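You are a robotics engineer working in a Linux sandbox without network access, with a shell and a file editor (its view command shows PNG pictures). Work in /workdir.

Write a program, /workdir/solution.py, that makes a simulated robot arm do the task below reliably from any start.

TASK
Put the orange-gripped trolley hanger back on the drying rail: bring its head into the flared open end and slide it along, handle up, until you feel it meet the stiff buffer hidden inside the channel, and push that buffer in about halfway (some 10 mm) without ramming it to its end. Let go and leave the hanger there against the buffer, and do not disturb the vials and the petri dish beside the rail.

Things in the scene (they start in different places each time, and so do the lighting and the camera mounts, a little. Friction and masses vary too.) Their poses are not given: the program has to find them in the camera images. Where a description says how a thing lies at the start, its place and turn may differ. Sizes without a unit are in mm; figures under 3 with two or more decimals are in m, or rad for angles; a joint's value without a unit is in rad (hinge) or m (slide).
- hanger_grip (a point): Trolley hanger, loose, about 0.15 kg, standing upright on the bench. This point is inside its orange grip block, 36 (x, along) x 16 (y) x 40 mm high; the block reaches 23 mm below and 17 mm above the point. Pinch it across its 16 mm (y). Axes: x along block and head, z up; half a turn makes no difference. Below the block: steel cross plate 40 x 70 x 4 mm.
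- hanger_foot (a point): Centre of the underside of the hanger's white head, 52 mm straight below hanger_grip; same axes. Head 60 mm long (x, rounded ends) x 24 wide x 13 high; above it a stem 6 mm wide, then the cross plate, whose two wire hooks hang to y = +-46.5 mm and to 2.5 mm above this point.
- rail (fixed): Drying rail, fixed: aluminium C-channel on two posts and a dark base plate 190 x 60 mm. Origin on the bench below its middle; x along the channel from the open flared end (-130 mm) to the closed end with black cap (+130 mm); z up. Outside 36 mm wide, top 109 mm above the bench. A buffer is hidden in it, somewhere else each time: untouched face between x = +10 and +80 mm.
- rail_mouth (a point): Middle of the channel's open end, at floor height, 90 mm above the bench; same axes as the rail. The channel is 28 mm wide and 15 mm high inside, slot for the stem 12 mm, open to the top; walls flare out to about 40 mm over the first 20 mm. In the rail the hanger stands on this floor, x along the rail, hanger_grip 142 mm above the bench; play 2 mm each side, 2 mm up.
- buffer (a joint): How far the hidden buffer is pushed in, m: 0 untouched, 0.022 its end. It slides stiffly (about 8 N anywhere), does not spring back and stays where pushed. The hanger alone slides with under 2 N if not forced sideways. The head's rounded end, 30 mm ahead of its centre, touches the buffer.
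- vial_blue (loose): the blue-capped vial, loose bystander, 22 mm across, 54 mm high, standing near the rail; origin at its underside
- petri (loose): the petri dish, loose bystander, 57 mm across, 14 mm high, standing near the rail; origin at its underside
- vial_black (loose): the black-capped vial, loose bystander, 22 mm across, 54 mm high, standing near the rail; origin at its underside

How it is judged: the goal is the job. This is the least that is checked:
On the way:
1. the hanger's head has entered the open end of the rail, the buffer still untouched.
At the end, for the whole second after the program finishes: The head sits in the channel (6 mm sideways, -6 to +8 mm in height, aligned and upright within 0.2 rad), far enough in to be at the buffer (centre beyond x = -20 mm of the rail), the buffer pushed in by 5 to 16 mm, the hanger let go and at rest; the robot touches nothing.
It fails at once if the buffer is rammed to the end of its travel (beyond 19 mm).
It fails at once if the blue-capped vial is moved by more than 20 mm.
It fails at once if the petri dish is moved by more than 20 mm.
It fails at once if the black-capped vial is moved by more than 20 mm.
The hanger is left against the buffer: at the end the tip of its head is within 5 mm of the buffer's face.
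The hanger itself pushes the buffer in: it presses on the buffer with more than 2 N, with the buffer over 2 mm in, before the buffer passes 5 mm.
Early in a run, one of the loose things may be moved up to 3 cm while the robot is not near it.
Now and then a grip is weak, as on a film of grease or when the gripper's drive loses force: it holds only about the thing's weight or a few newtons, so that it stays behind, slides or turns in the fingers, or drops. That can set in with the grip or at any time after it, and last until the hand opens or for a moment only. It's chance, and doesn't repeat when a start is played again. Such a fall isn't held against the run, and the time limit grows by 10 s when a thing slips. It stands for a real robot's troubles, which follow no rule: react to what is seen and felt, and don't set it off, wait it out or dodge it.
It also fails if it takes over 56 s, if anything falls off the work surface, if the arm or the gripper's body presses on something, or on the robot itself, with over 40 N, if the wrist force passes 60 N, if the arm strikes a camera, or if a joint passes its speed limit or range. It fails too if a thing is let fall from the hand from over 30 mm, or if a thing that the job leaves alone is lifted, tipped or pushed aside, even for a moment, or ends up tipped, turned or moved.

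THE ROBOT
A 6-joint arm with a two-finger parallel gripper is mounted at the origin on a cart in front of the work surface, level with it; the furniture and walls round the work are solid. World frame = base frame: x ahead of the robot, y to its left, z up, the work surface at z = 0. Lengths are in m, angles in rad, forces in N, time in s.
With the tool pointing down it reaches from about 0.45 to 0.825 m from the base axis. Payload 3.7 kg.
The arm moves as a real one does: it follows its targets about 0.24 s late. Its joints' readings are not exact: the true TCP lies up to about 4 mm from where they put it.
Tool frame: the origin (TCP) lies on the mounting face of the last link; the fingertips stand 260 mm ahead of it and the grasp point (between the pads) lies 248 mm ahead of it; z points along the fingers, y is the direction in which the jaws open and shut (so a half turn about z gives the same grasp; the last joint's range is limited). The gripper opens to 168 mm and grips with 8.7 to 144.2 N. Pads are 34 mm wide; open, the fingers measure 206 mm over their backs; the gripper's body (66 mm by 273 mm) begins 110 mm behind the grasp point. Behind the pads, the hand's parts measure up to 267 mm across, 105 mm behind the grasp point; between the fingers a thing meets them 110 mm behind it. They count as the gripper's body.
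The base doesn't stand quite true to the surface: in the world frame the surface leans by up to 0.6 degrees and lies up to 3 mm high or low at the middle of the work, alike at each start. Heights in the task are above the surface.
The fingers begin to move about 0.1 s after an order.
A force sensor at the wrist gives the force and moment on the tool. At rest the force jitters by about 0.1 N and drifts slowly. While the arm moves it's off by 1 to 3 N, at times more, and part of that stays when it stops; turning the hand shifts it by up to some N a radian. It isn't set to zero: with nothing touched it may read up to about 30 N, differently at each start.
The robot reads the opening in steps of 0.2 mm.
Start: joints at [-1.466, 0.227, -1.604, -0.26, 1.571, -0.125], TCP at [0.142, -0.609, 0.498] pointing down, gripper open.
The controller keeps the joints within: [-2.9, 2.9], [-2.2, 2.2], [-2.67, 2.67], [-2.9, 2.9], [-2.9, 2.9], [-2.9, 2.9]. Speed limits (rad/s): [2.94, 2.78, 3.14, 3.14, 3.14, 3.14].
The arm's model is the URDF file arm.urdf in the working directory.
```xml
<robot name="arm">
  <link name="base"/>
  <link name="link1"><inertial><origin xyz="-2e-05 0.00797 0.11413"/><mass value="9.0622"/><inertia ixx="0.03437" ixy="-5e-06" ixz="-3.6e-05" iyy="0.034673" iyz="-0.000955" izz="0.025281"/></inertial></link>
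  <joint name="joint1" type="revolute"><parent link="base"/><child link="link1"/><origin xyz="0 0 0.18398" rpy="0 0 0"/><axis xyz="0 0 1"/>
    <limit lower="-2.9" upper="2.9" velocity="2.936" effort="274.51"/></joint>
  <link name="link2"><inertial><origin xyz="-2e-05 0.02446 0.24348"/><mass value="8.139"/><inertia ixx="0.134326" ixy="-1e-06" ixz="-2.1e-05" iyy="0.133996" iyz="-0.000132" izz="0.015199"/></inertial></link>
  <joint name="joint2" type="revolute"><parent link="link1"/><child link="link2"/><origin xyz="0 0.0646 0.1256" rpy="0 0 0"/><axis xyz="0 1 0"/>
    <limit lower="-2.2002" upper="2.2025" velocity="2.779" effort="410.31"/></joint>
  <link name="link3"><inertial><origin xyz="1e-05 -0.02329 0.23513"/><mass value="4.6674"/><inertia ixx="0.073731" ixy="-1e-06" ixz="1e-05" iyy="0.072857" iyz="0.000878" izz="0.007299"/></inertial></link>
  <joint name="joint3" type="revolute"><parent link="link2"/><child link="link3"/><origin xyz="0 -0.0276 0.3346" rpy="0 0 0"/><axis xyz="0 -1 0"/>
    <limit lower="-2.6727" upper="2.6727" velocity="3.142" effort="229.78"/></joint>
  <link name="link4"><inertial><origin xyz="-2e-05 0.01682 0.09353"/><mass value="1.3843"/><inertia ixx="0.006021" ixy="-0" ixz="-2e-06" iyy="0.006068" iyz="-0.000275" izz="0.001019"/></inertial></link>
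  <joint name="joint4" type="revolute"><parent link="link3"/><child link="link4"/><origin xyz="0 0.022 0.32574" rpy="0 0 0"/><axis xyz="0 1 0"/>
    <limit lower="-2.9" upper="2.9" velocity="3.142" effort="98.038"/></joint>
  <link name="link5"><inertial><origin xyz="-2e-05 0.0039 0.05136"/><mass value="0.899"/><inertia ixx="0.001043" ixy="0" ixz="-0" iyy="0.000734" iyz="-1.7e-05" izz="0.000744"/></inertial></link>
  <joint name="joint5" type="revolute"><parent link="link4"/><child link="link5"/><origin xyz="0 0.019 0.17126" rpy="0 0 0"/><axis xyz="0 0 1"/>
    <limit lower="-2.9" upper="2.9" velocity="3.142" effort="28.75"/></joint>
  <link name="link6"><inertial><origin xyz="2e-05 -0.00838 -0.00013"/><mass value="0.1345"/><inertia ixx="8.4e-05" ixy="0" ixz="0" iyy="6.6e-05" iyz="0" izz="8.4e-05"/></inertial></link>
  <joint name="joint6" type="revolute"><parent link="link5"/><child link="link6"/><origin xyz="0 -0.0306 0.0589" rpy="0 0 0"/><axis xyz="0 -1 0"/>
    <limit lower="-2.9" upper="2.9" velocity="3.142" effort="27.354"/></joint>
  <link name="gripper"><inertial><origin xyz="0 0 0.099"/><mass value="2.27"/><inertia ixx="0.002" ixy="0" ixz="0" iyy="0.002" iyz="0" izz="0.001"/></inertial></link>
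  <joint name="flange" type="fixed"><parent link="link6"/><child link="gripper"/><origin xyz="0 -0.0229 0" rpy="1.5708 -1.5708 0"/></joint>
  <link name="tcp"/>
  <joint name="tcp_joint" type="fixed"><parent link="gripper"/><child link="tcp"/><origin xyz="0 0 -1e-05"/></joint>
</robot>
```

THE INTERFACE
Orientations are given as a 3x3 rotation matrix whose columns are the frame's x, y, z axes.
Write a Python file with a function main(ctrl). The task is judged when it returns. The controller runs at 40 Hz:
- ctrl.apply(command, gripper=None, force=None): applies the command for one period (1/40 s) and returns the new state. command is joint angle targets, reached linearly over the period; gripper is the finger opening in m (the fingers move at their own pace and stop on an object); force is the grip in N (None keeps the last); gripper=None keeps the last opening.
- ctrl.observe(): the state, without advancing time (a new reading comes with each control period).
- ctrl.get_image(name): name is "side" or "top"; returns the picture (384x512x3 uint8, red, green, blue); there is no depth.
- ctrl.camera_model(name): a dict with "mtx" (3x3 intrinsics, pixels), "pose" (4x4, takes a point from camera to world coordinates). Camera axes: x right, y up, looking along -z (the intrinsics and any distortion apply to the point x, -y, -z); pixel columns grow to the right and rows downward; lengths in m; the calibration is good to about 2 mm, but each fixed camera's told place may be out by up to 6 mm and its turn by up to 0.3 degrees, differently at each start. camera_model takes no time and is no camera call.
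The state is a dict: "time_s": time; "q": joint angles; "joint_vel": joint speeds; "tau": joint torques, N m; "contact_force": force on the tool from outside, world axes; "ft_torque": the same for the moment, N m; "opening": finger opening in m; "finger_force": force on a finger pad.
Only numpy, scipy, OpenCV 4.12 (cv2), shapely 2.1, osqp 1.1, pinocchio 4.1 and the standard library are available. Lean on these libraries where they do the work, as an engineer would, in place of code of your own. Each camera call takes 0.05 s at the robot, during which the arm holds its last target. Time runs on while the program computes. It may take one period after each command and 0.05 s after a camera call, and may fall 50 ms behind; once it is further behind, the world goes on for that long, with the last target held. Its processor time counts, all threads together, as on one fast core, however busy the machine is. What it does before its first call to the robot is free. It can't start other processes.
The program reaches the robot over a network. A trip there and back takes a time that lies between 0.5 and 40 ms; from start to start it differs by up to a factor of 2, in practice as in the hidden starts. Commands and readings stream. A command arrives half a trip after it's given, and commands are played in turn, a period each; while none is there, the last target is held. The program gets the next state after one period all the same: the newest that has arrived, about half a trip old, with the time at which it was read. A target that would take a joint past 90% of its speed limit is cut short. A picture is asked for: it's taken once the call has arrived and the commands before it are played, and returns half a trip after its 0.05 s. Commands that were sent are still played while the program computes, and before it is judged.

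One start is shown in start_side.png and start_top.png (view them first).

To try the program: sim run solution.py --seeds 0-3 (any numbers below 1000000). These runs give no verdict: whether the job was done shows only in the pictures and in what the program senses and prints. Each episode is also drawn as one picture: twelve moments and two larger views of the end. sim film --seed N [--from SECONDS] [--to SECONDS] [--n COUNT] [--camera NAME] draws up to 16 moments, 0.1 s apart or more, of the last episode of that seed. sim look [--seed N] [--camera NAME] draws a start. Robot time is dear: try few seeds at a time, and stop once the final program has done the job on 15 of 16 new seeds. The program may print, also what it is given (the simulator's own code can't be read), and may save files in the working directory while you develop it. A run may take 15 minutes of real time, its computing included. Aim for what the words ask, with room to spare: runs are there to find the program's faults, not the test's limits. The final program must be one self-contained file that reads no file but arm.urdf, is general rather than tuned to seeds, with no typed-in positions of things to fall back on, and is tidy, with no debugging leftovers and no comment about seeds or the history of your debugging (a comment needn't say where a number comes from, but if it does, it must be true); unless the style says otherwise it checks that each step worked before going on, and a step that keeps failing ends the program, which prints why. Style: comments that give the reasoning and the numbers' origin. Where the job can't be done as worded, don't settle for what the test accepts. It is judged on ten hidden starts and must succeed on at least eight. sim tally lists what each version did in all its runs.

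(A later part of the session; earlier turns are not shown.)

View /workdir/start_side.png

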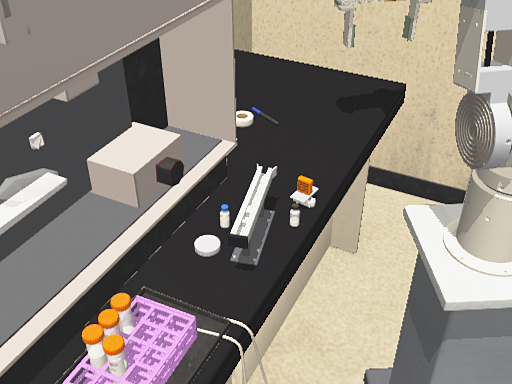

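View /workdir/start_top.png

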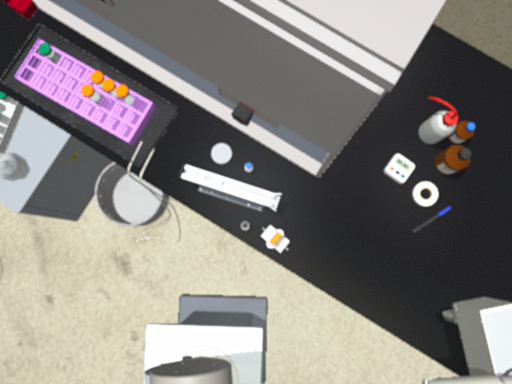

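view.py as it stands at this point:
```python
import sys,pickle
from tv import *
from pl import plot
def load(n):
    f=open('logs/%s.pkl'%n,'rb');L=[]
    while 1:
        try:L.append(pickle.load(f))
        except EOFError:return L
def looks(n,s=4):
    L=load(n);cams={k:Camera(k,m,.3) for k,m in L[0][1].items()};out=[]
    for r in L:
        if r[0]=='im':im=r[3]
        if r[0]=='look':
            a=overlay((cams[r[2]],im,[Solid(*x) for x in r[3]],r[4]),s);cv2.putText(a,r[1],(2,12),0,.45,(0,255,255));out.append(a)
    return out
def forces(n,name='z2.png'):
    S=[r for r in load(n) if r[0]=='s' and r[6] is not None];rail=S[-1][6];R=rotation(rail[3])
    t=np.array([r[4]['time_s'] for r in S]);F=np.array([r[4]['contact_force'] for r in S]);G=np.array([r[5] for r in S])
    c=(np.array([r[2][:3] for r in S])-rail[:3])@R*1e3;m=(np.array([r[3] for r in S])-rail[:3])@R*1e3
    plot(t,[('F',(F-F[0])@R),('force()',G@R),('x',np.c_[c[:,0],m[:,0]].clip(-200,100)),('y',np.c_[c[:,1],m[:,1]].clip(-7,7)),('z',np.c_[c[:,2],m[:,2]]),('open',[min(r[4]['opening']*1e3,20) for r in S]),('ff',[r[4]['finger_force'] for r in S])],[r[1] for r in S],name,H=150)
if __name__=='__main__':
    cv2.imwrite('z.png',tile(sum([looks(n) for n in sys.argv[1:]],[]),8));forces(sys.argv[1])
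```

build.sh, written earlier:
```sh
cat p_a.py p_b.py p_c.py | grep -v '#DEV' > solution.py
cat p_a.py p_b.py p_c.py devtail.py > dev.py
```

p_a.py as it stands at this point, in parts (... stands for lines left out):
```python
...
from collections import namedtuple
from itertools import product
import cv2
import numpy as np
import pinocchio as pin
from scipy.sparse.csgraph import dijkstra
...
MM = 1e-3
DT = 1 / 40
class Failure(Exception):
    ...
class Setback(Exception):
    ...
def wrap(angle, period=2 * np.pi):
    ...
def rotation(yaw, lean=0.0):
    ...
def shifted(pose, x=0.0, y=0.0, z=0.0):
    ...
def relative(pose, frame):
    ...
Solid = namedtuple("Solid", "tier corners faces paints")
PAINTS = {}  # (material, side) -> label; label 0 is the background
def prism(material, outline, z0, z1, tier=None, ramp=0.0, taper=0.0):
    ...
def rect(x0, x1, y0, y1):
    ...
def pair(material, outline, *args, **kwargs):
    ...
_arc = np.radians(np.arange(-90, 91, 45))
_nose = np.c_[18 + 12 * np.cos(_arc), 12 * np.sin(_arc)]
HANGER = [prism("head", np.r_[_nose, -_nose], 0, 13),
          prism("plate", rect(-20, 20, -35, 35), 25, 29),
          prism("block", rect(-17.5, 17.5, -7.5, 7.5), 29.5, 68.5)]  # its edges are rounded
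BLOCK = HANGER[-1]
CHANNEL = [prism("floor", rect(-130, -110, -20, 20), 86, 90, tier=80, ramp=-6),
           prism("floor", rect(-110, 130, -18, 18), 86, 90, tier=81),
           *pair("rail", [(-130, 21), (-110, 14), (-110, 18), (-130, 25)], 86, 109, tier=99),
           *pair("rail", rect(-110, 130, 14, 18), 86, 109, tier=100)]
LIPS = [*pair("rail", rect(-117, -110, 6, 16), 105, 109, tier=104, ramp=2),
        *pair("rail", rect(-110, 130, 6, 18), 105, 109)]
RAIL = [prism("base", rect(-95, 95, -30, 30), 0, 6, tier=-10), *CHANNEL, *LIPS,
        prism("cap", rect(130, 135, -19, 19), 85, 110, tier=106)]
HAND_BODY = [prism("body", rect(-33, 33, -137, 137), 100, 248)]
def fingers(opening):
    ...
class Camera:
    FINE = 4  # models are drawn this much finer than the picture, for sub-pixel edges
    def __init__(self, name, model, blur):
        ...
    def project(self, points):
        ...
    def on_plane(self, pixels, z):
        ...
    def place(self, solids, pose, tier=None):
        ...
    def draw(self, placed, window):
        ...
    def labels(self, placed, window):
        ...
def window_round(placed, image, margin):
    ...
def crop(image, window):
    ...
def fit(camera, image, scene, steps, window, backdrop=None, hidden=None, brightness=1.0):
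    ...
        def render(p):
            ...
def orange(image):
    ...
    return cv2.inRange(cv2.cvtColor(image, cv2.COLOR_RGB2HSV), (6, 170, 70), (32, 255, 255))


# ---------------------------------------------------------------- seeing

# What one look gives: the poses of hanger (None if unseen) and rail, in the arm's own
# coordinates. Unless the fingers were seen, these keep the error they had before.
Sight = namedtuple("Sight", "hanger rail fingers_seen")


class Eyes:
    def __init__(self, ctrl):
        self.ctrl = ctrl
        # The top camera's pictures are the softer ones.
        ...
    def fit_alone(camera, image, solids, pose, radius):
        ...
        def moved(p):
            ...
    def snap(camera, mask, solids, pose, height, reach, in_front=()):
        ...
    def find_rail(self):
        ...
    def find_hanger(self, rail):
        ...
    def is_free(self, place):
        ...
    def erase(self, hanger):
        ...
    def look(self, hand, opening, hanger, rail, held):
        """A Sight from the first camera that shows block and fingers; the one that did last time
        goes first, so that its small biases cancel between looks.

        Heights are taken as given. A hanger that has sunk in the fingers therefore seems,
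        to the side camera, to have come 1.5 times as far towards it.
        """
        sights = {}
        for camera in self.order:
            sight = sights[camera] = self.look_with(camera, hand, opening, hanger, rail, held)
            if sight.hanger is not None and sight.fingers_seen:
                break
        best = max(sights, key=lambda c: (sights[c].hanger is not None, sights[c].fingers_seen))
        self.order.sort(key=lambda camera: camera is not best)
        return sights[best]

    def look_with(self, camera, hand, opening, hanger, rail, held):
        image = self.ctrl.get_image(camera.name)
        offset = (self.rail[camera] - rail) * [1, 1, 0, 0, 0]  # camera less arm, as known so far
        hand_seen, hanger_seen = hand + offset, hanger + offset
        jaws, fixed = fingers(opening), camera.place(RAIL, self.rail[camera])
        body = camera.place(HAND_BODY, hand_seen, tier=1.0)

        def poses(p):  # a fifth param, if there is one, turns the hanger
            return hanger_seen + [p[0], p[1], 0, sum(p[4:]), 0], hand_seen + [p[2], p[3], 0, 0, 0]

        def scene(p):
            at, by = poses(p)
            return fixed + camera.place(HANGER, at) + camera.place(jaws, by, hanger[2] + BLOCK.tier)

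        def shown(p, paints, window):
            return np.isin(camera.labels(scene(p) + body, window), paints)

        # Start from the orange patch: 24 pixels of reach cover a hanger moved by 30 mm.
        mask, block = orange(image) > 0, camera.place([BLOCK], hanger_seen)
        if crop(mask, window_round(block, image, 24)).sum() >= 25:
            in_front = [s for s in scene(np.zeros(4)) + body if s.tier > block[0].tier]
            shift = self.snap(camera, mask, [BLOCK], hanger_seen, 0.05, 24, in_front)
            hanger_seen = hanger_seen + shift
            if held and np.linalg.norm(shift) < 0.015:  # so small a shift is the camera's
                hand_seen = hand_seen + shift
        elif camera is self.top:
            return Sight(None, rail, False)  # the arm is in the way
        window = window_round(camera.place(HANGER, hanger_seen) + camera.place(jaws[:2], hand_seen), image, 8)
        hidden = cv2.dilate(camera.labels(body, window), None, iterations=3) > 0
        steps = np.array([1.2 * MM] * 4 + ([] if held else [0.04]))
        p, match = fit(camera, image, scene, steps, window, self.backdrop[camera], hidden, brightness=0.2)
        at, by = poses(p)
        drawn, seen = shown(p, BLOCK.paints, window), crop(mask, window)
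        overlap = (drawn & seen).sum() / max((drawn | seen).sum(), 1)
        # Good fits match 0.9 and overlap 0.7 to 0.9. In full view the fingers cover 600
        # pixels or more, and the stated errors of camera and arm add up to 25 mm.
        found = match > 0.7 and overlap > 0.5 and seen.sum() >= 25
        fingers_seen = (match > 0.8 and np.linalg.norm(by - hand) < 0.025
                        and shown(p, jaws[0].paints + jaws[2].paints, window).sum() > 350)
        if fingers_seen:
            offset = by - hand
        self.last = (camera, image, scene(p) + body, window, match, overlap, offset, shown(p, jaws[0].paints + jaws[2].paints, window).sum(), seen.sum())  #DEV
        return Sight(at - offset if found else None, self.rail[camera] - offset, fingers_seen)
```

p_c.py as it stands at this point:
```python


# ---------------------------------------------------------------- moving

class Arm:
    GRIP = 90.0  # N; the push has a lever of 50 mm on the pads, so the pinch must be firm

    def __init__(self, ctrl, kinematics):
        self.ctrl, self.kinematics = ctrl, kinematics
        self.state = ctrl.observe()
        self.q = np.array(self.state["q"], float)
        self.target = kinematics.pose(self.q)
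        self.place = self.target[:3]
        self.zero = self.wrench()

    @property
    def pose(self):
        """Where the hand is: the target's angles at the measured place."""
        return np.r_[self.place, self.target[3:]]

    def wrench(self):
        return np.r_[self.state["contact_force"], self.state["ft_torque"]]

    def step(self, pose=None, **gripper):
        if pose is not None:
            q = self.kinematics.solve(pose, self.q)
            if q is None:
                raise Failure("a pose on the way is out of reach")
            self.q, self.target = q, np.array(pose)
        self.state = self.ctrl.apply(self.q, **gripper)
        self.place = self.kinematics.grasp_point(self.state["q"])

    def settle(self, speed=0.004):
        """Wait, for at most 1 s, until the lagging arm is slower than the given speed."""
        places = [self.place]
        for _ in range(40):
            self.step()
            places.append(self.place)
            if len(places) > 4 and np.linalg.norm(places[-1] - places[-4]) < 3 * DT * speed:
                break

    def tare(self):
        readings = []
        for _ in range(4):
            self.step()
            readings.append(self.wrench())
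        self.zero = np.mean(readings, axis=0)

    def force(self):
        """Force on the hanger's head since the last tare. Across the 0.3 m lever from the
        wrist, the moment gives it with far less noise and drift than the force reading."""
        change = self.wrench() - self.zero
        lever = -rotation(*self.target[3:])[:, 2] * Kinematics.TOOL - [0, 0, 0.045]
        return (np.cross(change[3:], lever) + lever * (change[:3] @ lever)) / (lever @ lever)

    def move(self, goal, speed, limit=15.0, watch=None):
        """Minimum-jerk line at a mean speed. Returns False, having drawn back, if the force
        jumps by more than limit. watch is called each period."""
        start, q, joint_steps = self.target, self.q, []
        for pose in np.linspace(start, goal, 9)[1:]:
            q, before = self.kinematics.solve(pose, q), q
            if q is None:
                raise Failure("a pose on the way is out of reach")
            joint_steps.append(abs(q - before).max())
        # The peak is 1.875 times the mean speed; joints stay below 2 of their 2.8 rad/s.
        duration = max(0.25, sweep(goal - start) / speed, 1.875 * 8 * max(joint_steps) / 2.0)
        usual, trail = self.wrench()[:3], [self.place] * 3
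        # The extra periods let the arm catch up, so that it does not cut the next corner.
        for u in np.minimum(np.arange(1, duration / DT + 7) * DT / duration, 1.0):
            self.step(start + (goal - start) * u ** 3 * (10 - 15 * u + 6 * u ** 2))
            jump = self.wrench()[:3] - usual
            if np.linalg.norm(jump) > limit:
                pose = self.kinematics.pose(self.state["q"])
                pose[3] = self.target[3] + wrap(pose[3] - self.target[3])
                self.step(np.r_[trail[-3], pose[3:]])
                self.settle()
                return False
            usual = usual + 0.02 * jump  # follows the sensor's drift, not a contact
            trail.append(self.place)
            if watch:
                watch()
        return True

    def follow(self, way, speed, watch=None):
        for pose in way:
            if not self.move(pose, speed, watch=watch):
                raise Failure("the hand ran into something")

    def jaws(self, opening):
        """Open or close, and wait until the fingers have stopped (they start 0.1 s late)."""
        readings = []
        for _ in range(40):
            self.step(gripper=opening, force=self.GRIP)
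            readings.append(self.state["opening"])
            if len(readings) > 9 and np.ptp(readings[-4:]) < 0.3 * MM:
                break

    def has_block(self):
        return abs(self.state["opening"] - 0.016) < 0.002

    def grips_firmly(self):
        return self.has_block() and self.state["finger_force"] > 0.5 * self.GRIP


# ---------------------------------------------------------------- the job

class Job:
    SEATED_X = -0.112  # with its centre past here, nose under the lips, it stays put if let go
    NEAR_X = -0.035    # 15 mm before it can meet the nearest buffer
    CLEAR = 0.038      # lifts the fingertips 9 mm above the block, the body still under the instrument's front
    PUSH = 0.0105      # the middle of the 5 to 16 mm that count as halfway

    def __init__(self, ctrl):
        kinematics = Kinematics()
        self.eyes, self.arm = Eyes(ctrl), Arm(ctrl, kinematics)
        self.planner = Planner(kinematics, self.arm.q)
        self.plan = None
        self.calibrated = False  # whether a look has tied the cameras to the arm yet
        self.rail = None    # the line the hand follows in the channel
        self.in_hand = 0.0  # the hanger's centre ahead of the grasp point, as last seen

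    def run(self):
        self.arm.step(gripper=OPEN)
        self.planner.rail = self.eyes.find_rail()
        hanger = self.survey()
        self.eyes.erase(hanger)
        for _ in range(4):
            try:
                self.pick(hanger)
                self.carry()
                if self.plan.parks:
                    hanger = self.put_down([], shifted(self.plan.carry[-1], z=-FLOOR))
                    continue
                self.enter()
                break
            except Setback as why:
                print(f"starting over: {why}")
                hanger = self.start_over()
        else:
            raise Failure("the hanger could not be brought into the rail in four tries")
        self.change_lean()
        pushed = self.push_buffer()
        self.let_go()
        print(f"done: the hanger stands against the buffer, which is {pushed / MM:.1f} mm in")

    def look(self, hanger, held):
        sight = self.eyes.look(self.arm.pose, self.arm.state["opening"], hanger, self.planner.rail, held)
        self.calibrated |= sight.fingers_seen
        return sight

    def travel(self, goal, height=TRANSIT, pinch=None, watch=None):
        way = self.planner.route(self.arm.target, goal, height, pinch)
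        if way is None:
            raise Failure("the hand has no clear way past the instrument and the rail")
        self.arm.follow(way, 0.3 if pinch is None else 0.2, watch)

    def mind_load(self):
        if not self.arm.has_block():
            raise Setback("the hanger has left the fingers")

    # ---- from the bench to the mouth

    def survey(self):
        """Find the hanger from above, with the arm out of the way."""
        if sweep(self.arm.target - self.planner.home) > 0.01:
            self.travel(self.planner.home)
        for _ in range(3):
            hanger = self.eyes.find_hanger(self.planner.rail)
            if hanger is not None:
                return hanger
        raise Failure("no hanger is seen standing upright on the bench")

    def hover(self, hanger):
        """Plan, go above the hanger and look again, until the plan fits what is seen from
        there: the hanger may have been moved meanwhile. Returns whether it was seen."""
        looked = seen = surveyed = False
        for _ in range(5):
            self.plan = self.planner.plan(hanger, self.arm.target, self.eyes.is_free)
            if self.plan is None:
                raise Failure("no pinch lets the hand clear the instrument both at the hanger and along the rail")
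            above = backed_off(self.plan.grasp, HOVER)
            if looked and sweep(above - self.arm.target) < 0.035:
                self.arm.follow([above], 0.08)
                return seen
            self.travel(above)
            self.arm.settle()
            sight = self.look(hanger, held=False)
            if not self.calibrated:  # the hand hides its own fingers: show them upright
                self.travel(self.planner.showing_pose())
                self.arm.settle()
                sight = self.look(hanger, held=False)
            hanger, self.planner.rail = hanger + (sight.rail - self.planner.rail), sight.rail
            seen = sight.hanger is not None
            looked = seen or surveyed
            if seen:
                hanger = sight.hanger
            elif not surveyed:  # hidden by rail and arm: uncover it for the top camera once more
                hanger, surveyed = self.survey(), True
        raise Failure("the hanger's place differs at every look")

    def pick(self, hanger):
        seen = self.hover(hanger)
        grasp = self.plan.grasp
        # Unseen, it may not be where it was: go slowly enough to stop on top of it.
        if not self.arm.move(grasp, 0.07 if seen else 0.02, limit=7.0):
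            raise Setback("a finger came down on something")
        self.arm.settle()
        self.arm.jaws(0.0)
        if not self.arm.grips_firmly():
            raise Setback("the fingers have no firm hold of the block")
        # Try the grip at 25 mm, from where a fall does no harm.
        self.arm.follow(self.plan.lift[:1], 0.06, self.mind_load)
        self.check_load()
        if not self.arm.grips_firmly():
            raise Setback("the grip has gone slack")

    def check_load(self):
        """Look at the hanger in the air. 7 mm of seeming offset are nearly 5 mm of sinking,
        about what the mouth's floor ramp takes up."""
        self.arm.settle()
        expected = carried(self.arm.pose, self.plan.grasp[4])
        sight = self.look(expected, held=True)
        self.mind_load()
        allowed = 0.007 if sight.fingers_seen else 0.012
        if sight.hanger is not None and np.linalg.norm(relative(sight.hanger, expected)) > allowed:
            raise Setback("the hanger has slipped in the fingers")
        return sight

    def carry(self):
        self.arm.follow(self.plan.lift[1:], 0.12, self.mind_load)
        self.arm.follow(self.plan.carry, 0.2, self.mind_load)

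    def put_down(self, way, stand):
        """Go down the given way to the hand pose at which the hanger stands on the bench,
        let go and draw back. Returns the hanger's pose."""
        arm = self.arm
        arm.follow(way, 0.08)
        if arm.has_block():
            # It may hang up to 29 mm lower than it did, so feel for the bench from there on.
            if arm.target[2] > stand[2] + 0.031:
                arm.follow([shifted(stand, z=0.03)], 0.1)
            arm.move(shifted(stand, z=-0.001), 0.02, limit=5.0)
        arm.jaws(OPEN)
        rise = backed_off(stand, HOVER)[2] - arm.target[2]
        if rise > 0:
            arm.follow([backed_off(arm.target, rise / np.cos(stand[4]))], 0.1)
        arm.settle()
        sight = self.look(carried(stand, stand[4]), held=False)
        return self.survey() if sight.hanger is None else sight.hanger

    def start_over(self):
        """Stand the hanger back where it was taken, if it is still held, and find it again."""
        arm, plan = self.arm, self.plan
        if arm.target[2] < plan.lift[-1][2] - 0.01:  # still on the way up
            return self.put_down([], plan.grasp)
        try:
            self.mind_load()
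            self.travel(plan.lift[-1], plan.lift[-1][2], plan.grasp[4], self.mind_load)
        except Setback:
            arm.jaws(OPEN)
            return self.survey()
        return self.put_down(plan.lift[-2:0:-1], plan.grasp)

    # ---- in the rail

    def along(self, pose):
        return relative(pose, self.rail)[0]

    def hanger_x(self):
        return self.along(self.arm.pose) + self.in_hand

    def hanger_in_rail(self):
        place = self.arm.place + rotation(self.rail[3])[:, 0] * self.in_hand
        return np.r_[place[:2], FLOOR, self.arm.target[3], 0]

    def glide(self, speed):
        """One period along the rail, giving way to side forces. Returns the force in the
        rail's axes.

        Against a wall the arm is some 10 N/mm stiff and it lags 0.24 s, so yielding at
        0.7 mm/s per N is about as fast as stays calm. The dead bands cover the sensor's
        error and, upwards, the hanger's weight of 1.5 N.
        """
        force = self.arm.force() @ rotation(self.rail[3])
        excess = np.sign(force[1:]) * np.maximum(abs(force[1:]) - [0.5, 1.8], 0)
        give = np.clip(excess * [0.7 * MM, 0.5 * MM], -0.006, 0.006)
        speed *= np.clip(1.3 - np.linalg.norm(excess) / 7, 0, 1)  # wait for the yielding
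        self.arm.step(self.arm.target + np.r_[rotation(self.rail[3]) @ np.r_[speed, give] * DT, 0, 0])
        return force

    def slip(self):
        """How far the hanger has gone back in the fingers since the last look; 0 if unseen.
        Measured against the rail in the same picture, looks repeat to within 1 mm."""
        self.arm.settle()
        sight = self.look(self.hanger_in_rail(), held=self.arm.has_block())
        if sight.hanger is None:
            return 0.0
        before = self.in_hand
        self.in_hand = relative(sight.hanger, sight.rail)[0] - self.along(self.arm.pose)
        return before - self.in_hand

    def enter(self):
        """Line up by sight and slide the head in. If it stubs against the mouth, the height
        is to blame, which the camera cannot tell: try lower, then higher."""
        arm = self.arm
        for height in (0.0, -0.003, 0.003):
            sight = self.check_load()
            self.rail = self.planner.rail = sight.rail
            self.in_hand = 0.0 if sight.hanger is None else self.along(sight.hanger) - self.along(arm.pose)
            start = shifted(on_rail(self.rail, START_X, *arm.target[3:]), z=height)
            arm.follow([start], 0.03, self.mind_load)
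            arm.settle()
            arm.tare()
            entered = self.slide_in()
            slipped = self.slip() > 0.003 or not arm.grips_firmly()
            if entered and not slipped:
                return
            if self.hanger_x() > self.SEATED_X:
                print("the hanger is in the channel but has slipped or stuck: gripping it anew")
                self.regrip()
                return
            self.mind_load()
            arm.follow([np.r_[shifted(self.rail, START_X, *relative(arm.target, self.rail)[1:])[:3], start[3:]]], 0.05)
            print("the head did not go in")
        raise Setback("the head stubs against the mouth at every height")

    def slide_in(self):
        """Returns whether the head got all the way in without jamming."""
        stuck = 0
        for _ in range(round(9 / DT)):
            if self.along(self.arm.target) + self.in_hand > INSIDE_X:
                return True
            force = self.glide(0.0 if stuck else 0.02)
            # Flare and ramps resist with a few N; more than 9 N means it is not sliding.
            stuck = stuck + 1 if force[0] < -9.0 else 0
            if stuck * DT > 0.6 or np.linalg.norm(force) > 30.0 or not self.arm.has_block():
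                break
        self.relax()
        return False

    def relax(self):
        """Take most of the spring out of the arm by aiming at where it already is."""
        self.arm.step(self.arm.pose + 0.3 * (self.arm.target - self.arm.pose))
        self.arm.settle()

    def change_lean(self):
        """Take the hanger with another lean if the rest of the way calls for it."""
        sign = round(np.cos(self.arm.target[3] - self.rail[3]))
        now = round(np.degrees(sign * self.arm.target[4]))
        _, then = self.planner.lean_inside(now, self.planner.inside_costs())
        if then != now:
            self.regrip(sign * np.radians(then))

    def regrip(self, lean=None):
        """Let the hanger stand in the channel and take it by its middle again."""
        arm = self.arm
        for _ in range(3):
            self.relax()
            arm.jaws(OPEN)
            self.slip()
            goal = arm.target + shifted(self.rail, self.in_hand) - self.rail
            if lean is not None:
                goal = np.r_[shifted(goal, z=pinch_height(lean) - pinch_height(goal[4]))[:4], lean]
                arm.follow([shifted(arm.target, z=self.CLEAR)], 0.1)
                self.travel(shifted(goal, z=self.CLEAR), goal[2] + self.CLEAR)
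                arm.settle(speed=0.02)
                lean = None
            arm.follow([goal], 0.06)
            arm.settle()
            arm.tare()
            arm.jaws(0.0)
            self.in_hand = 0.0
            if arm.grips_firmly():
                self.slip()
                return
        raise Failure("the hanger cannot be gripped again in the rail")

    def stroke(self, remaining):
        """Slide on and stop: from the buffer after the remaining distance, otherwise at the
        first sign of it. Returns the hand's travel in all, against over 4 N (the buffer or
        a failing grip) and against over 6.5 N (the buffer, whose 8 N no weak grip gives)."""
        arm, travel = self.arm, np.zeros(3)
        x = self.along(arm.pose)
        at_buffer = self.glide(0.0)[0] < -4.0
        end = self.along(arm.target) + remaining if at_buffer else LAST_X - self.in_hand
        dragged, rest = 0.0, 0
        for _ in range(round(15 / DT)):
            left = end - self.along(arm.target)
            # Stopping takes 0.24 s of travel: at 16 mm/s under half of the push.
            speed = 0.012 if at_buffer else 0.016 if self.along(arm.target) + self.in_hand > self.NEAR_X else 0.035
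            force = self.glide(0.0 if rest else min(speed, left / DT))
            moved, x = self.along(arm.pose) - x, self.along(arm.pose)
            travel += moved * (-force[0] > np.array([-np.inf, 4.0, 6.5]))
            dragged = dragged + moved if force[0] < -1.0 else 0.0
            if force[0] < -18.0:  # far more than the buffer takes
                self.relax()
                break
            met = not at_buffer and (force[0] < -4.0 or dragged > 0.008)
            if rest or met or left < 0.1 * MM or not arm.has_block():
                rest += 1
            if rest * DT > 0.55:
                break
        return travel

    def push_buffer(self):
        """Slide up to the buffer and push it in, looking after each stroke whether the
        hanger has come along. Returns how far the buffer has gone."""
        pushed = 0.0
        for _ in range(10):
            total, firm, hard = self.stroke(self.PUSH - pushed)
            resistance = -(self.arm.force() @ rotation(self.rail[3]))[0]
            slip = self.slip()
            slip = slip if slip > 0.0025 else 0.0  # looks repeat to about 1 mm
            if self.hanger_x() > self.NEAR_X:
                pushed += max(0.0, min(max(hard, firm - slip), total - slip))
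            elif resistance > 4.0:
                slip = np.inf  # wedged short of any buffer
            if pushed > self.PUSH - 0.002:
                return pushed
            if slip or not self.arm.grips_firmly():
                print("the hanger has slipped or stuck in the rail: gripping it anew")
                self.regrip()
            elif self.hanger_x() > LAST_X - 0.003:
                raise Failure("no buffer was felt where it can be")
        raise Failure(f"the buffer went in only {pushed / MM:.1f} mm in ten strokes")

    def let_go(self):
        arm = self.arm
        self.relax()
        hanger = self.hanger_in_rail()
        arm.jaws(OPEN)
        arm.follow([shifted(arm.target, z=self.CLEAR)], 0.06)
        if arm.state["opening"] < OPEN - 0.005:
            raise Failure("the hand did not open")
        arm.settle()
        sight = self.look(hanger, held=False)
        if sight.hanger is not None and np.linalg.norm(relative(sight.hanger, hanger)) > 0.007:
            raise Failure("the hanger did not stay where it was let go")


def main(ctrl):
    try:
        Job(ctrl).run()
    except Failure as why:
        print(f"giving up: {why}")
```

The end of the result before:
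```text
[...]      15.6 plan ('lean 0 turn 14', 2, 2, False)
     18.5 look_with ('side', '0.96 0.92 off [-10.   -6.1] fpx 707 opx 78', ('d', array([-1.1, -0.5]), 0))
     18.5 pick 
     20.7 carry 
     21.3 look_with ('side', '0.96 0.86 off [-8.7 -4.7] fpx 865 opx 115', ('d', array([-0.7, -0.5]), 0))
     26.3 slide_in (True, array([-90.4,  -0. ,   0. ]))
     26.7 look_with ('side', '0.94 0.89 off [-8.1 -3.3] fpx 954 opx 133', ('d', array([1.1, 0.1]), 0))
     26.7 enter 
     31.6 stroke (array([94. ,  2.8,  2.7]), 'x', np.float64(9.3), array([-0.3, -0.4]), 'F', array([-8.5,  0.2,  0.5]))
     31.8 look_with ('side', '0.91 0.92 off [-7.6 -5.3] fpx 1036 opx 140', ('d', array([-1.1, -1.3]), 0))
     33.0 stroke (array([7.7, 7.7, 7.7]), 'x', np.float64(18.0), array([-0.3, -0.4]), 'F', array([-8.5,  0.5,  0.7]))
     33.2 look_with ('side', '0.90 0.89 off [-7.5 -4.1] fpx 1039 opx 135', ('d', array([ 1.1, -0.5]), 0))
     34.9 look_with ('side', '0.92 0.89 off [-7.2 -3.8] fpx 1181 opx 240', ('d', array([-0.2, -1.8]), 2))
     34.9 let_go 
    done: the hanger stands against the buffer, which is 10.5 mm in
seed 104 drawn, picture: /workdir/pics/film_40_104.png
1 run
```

```bash
cd /workdir; python - <<'E'
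from view import *
o=[]
for n in ('fc','fa','fb','fd'):
    ims=[r for r in load(n) if r[0]=='im'][-2:]
    for r in ims:
        x,y={'side':(200,150),'top':(170,130)}[r[1]];o.append(cv2.resize(r[3][y:y+130,x:x+130,::-1],None,fx=3.6,fy=3.6,interpolation=cv2.INTER_CUBIC))
cv2.imwrite('z.png',tile(o,4));forces('fd')
E
```

View /workdir/z.png

View /workdir/z2.png

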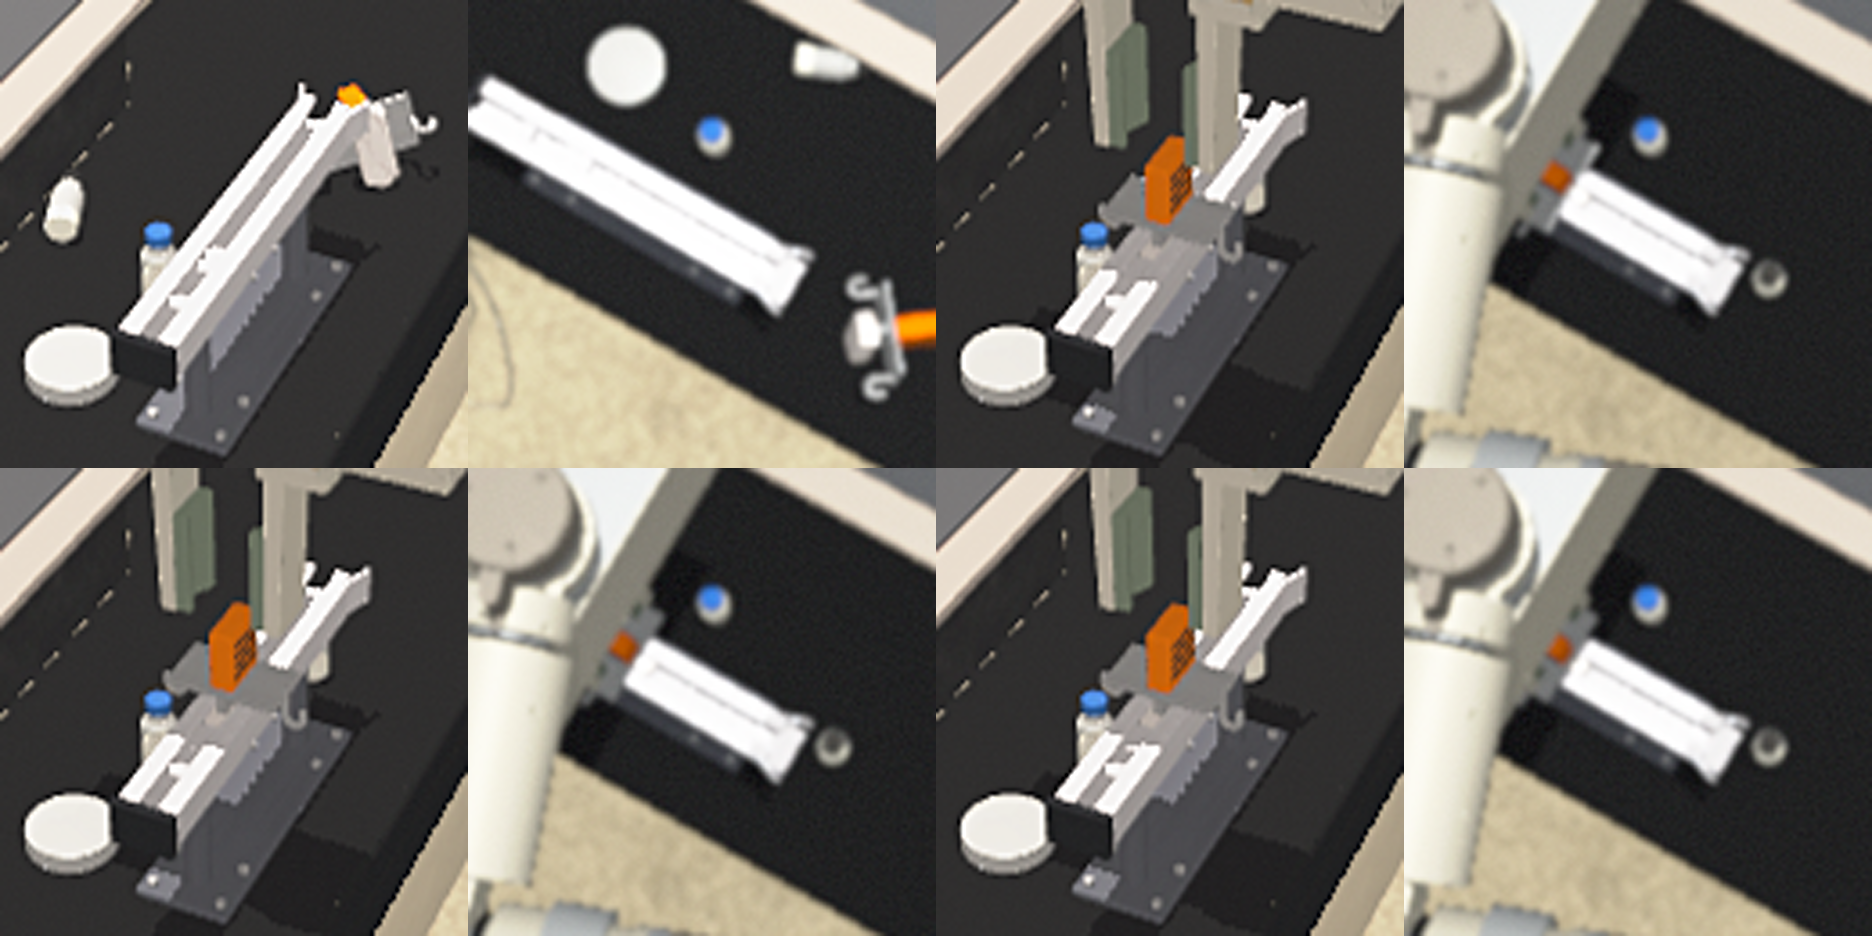

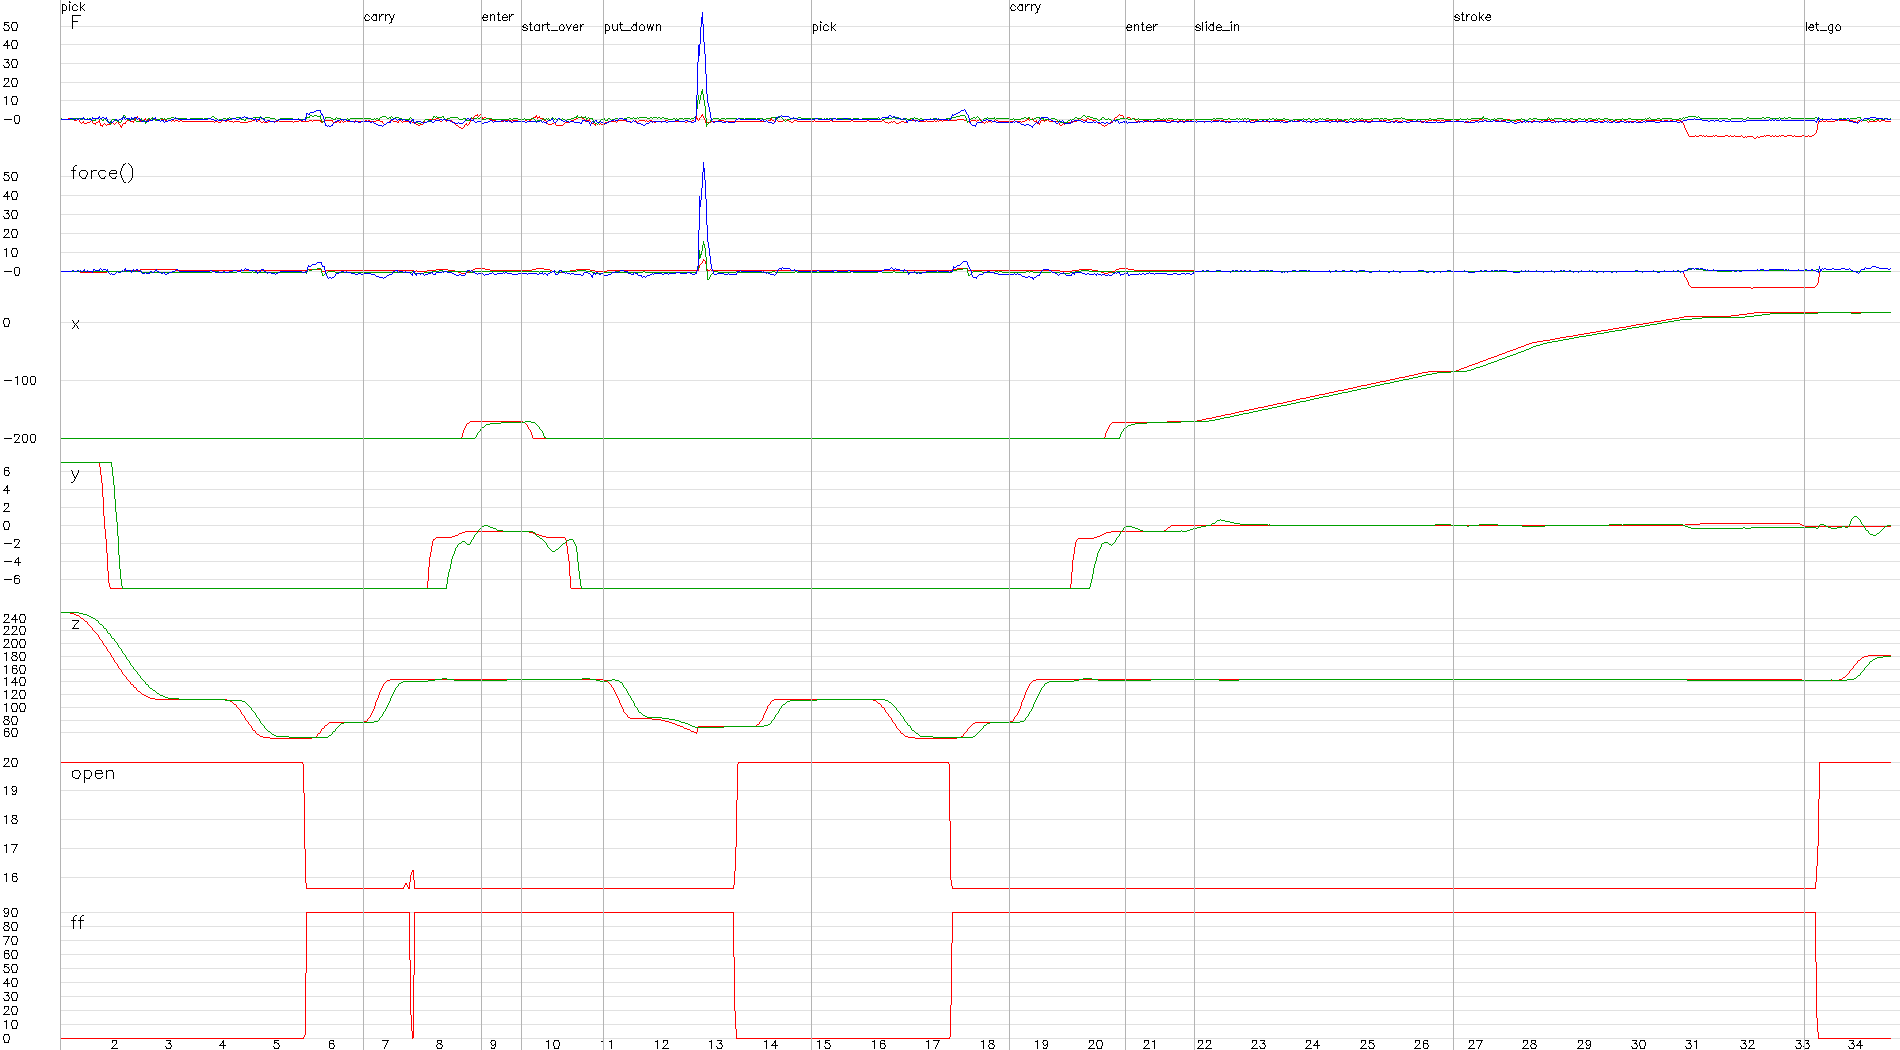

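```bash
cd /workdir; python - <<'E'
s=open('p_a.py').read()
s=s.replace('"hanger rail fingers_seen"','"hanger rail fingers_seen camera"').replace("Sight(None, rail, False)","Sight(None, rail, False, camera)").replace("- offset, fingers_seen)","- offset, fingers_seen, camera)")
a=s.index("        sights = {}");b=s.index("    def look_with")
s=s[:a]+'''        sights = []
        for camera in self.order:
            sights.append(self.look_with(camera, hand, opening, hanger, rail, held))
            if sights[-1].hanger is not None and sights[-1].fingers_seen:
                break
        best = max(sights, key=lambda sight: (sight.hanger is not None, sight.fingers_seen))
        self.order.sort(key=lambda camera: camera is not best.camera)
        return best

'''+s[b:]
open('p_a.py','w').write(s)
s=open('p_c.py').read()
s=s.replace('''    def move(self, goal, speed, limit=15.0, watch=None):
        """Minimum-jerk line at a mean speed. Returns''','''    def move(self, goal, speed, limit=15.0, watch=None, steady=False):
        """A line at a mean speed, minimum-jerk unless steady. Returns''').replace('''Returns False, having drawn back, if the force
        jumps by more than limit. watch''','''Returns False, having drawn
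        back, if the force jumps by more than limit. watch''')
s=s.replace("(goal - start) * u ** 3 * (10 - 15 * u + 6 * u ** 2))","(goal - start) * (u if steady else u ** 3 * (10 - 15 * u + 6 * u ** 2)))")
s=s.replace('''    def follow(''','''    def feel(self, goal):
        """Creep towards the goal; False if something is touched. On a hard stop the force
        peaks at about 1.4 N for each mm/s before the arm can react."""
        return self.move(goal, 0.014, limit=5.0, steady=True)

    def follow(''')
s=s.replace('''        # Unseen, it may not be where it was: go slowly enough to stop on top of it.
        if not self.arm.move(grasp, 0.07 if seen else 0.02, limit=7.0):
''','''        # Without a clear sight of it, feel whether the fingertips get past the block's top.
        if not ((seen or self.arm.feel(backed_off(grasp, 0.02))) and self.arm.move(grasp, 0.07, limit=7.0)):
''').replace("Returns whether it was seen.","Returns whether that look showed\n        both hanger and fingers.")
s=s.replace("looked = seen = surveyed = False","looked = sure = surveyed = False").replace("                return seen\n","                return sure\n").replace('''            looked = seen or surveyed
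''','''            looked, sure = seen or surveyed, seen and sight.fingers_seen
''').replace("        seen = self.hover(hanger)","        sure = self.hover(hanger)").replace("((seen or self","((sure or self")
s=s.replace("arm.move(shifted(stand, z=-0.001), 0.02, limit=5.0)","arm.feel(shifted(stand, z=-0.001))")
s=s.replace('''        """Look at the hanger in the air. 7 mm of seeming offset are nearly 5 mm of sinking,
        about what the mouth's floor ramp takes up."""''','''        """Look at the hanger in the air. To the side camera 8 mm of seeming offset are 5 mm
        of sinking, which the mouth's floor ramp still takes up. Other looks are less sure
        or blind to height, and count only a gross shift."""''').replace("allowed = 0.007 if sight.fingers_seen else 0.012","allowed = 0.008 if sight.fingers_seen and sight.camera is self.eyes.side else 0.013")
s=s.replace("(0.0, -0.003, 0.003)","(0.0, -0.003, 0.004)")
s=s.replace('''            travel += moved * (-force[0] > np.array([-np.inf, 4.0, 6.5]))
''','''            if force[0] < -self.WEDGED:
                break
            travel += moved * (-force[0] > np.array([-np.inf, 4.0, 6.5]))
''').replace('''            if force[0] < -18.0:  # far more than the buffer takes
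                self.relax()
                break
''','')
s=s.replace('''            slip = self.slip()
            slip = slip if slip > 0.0025 else 0.0  # looks repeat to about 1 mm
            if self.hanger_x() > self.NEAR_X:
                pushed += max(0.0, min(max(hard, firm - slip), total - slip))
            elif resistance > 4.0:
                slip = np.inf  # wedged short of any buffer
''','''            wedged = resistance > (self.WEDGED if self.hanger_x() > self.NEAR_X else 4.0)
            if wedged:
                self.relax()
            slip = self.slip()
            slip = slip if slip > 0.0025 else 0.0  # less may be the look's own error
            if self.hanger_x() > self.NEAR_X:
                # Travel at the buffer's full force counts, weaker travel only as far as the
                # hanger came along, and neither by more than the hanger was seen to move.
                pushed += max(0.0, min(max(hard, firm - slip), total - slip))
''').replace("if slip or not self.arm.grips_firmly():","if slip or wedged or not self.arm.grips_firmly():")
s=s.replace('''    PUSH = 0.0105 ''','''    WEDGED = 15.0      # N, about twice what the buffer takes
    PUSH = 0.0105 ''')
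open('p_c.py','w').write(s)
E
sh build.sh
mk(){ cat dev.py fault.py > f_$1.py; echo "$2" >> f_$1.py; }
mk c "FAULT=_F(lambda P:P.tag=='carry' and P.job.arm.place[2]>.14,12)"
mk d "FAULT=_F(lambda P:P.tag=='carry' and P.job.arm.place[2]>.14,2)"
mk e "FAULT=_F(lambda P:P.tag=='slide_in' and P.job.hanger_x()>-.15,1,.0165)"
F='grep -E "seed .*: |peaks|FAULT|over|anew|giving|done|slide_in|stroke|not go"'
(sim run f_c.py --seeds 104,105; sim run f_d.py --seeds 104; sim run f_e.py --seeds 106) | eval $F
```

```text
seed 104: ran (12.22 s, 1.01 s of it while the program computed)
  peaks (forces smoothed over 0.04 s; joint_speed as a share of its limit): {'wrist_N': 4.08, 'joint_speed': 0.51}
      7.4 FAULT
    starting over: the hanger has left the fingers
    giving up: no hanger is seen standing upright on the bench
seed 105: ran (34.63 s, 1.07 s of it while the program computed)
  peaks (forces smoothed over 0.04 s; joint_speed as a share of its limit): {'wrist_N': 9.45, 'joint_speed': 0.49}
      7.2 FAULT
    starting over: the hanger has left the fingers
     10.2 start_over 
     24.5 slide_in (True, array([-87.5,  -0. ,  -0. ]))
     29.9 stroke (array([96.1,  2.4,  2.3]), 'x', np.float64(11.2), array([-0.2, -0.3]), 'F', array([-8.8, -0.2, -1.4]))
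     31.3 stroke (array([8., 8., 8.]), 'x', np.float64(19.3), array([-0.2, -0.4]), 'F', array([-8.7,  0.6, -1.1]))
    done: the hanger stands against the buffer, which is 10.5 mm in
seed 104 drawn, picture: /workdir/pics/film_42_104.png
seed 105 drawn, picture: /workdir/pics/film_42_105.png
seed 104: ran (43.81 s, 1.41 s of it while the program computed)
  peaks (forces smoothed over 0.04 s; joint_speed as a share of its limit): {'wrist_N': 20.6, 'joint_speed': 0.51}
      7.4 FAULT
    starting over: the hanger has slipped in the fingers
     14.7 start_over 
    starting over: the hanger has slipped in the fingers
     22.3 start_over 
     33.8 slide_in (True, array([-90.5,  -0. ,   0. ]))
     39.1 stroke (array([94. ,  2.8,  2.6]), 'x', np.float64(9.1), array([-0.2, -0.3]), 'F', array([-8.5,  0.2,  0.9]))
     40.5 stroke (array([7.7, 7.7, 7.7]), 'x', np.float64(17.9), array([-0.2, -0.4]), 'F', array([-8.5,  0.4,  0.7]))
    done: the hanger stands against the buffer, which is 10.5 mm in
seed 104 drawn, picture: /workdir/pics/film_43_104.png
seed 106: ran (26.51 s, 0.94 s of it while the program computed)
  peaks (forces smoothed over 0.04 s; joint_speed as a share of its limit): {'wrist_N': 8.28, 'joint_speed': 0.36}
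     11.1 FAULT
     14.1 slide_in (True, array([-90.,  -0.,  -0.]))
     21.7 stroke (array([131.9,   2.5,   2.4]), 'x', np.float64(47.0), array([-0.2, -0.2]), 'F', array([-8.5,  0.2,  0.7]))
     23.2 stroke (array([7.7, 7.7, 7.7]), 'x', np.float64(55.1), array([-0.2, -0.2]), 'F', array([-8.6,  0.3,  0.5]))
    done: the hanger stands against the buffer, which is 10.2 mm in
seed 106 drawn, picture: /workdir/pics/film_44_106.png
```

View /workdir/pics/film_42_104.png

```bash
cd /workdir; python view.py 01004
```

View /workdir/z2.png

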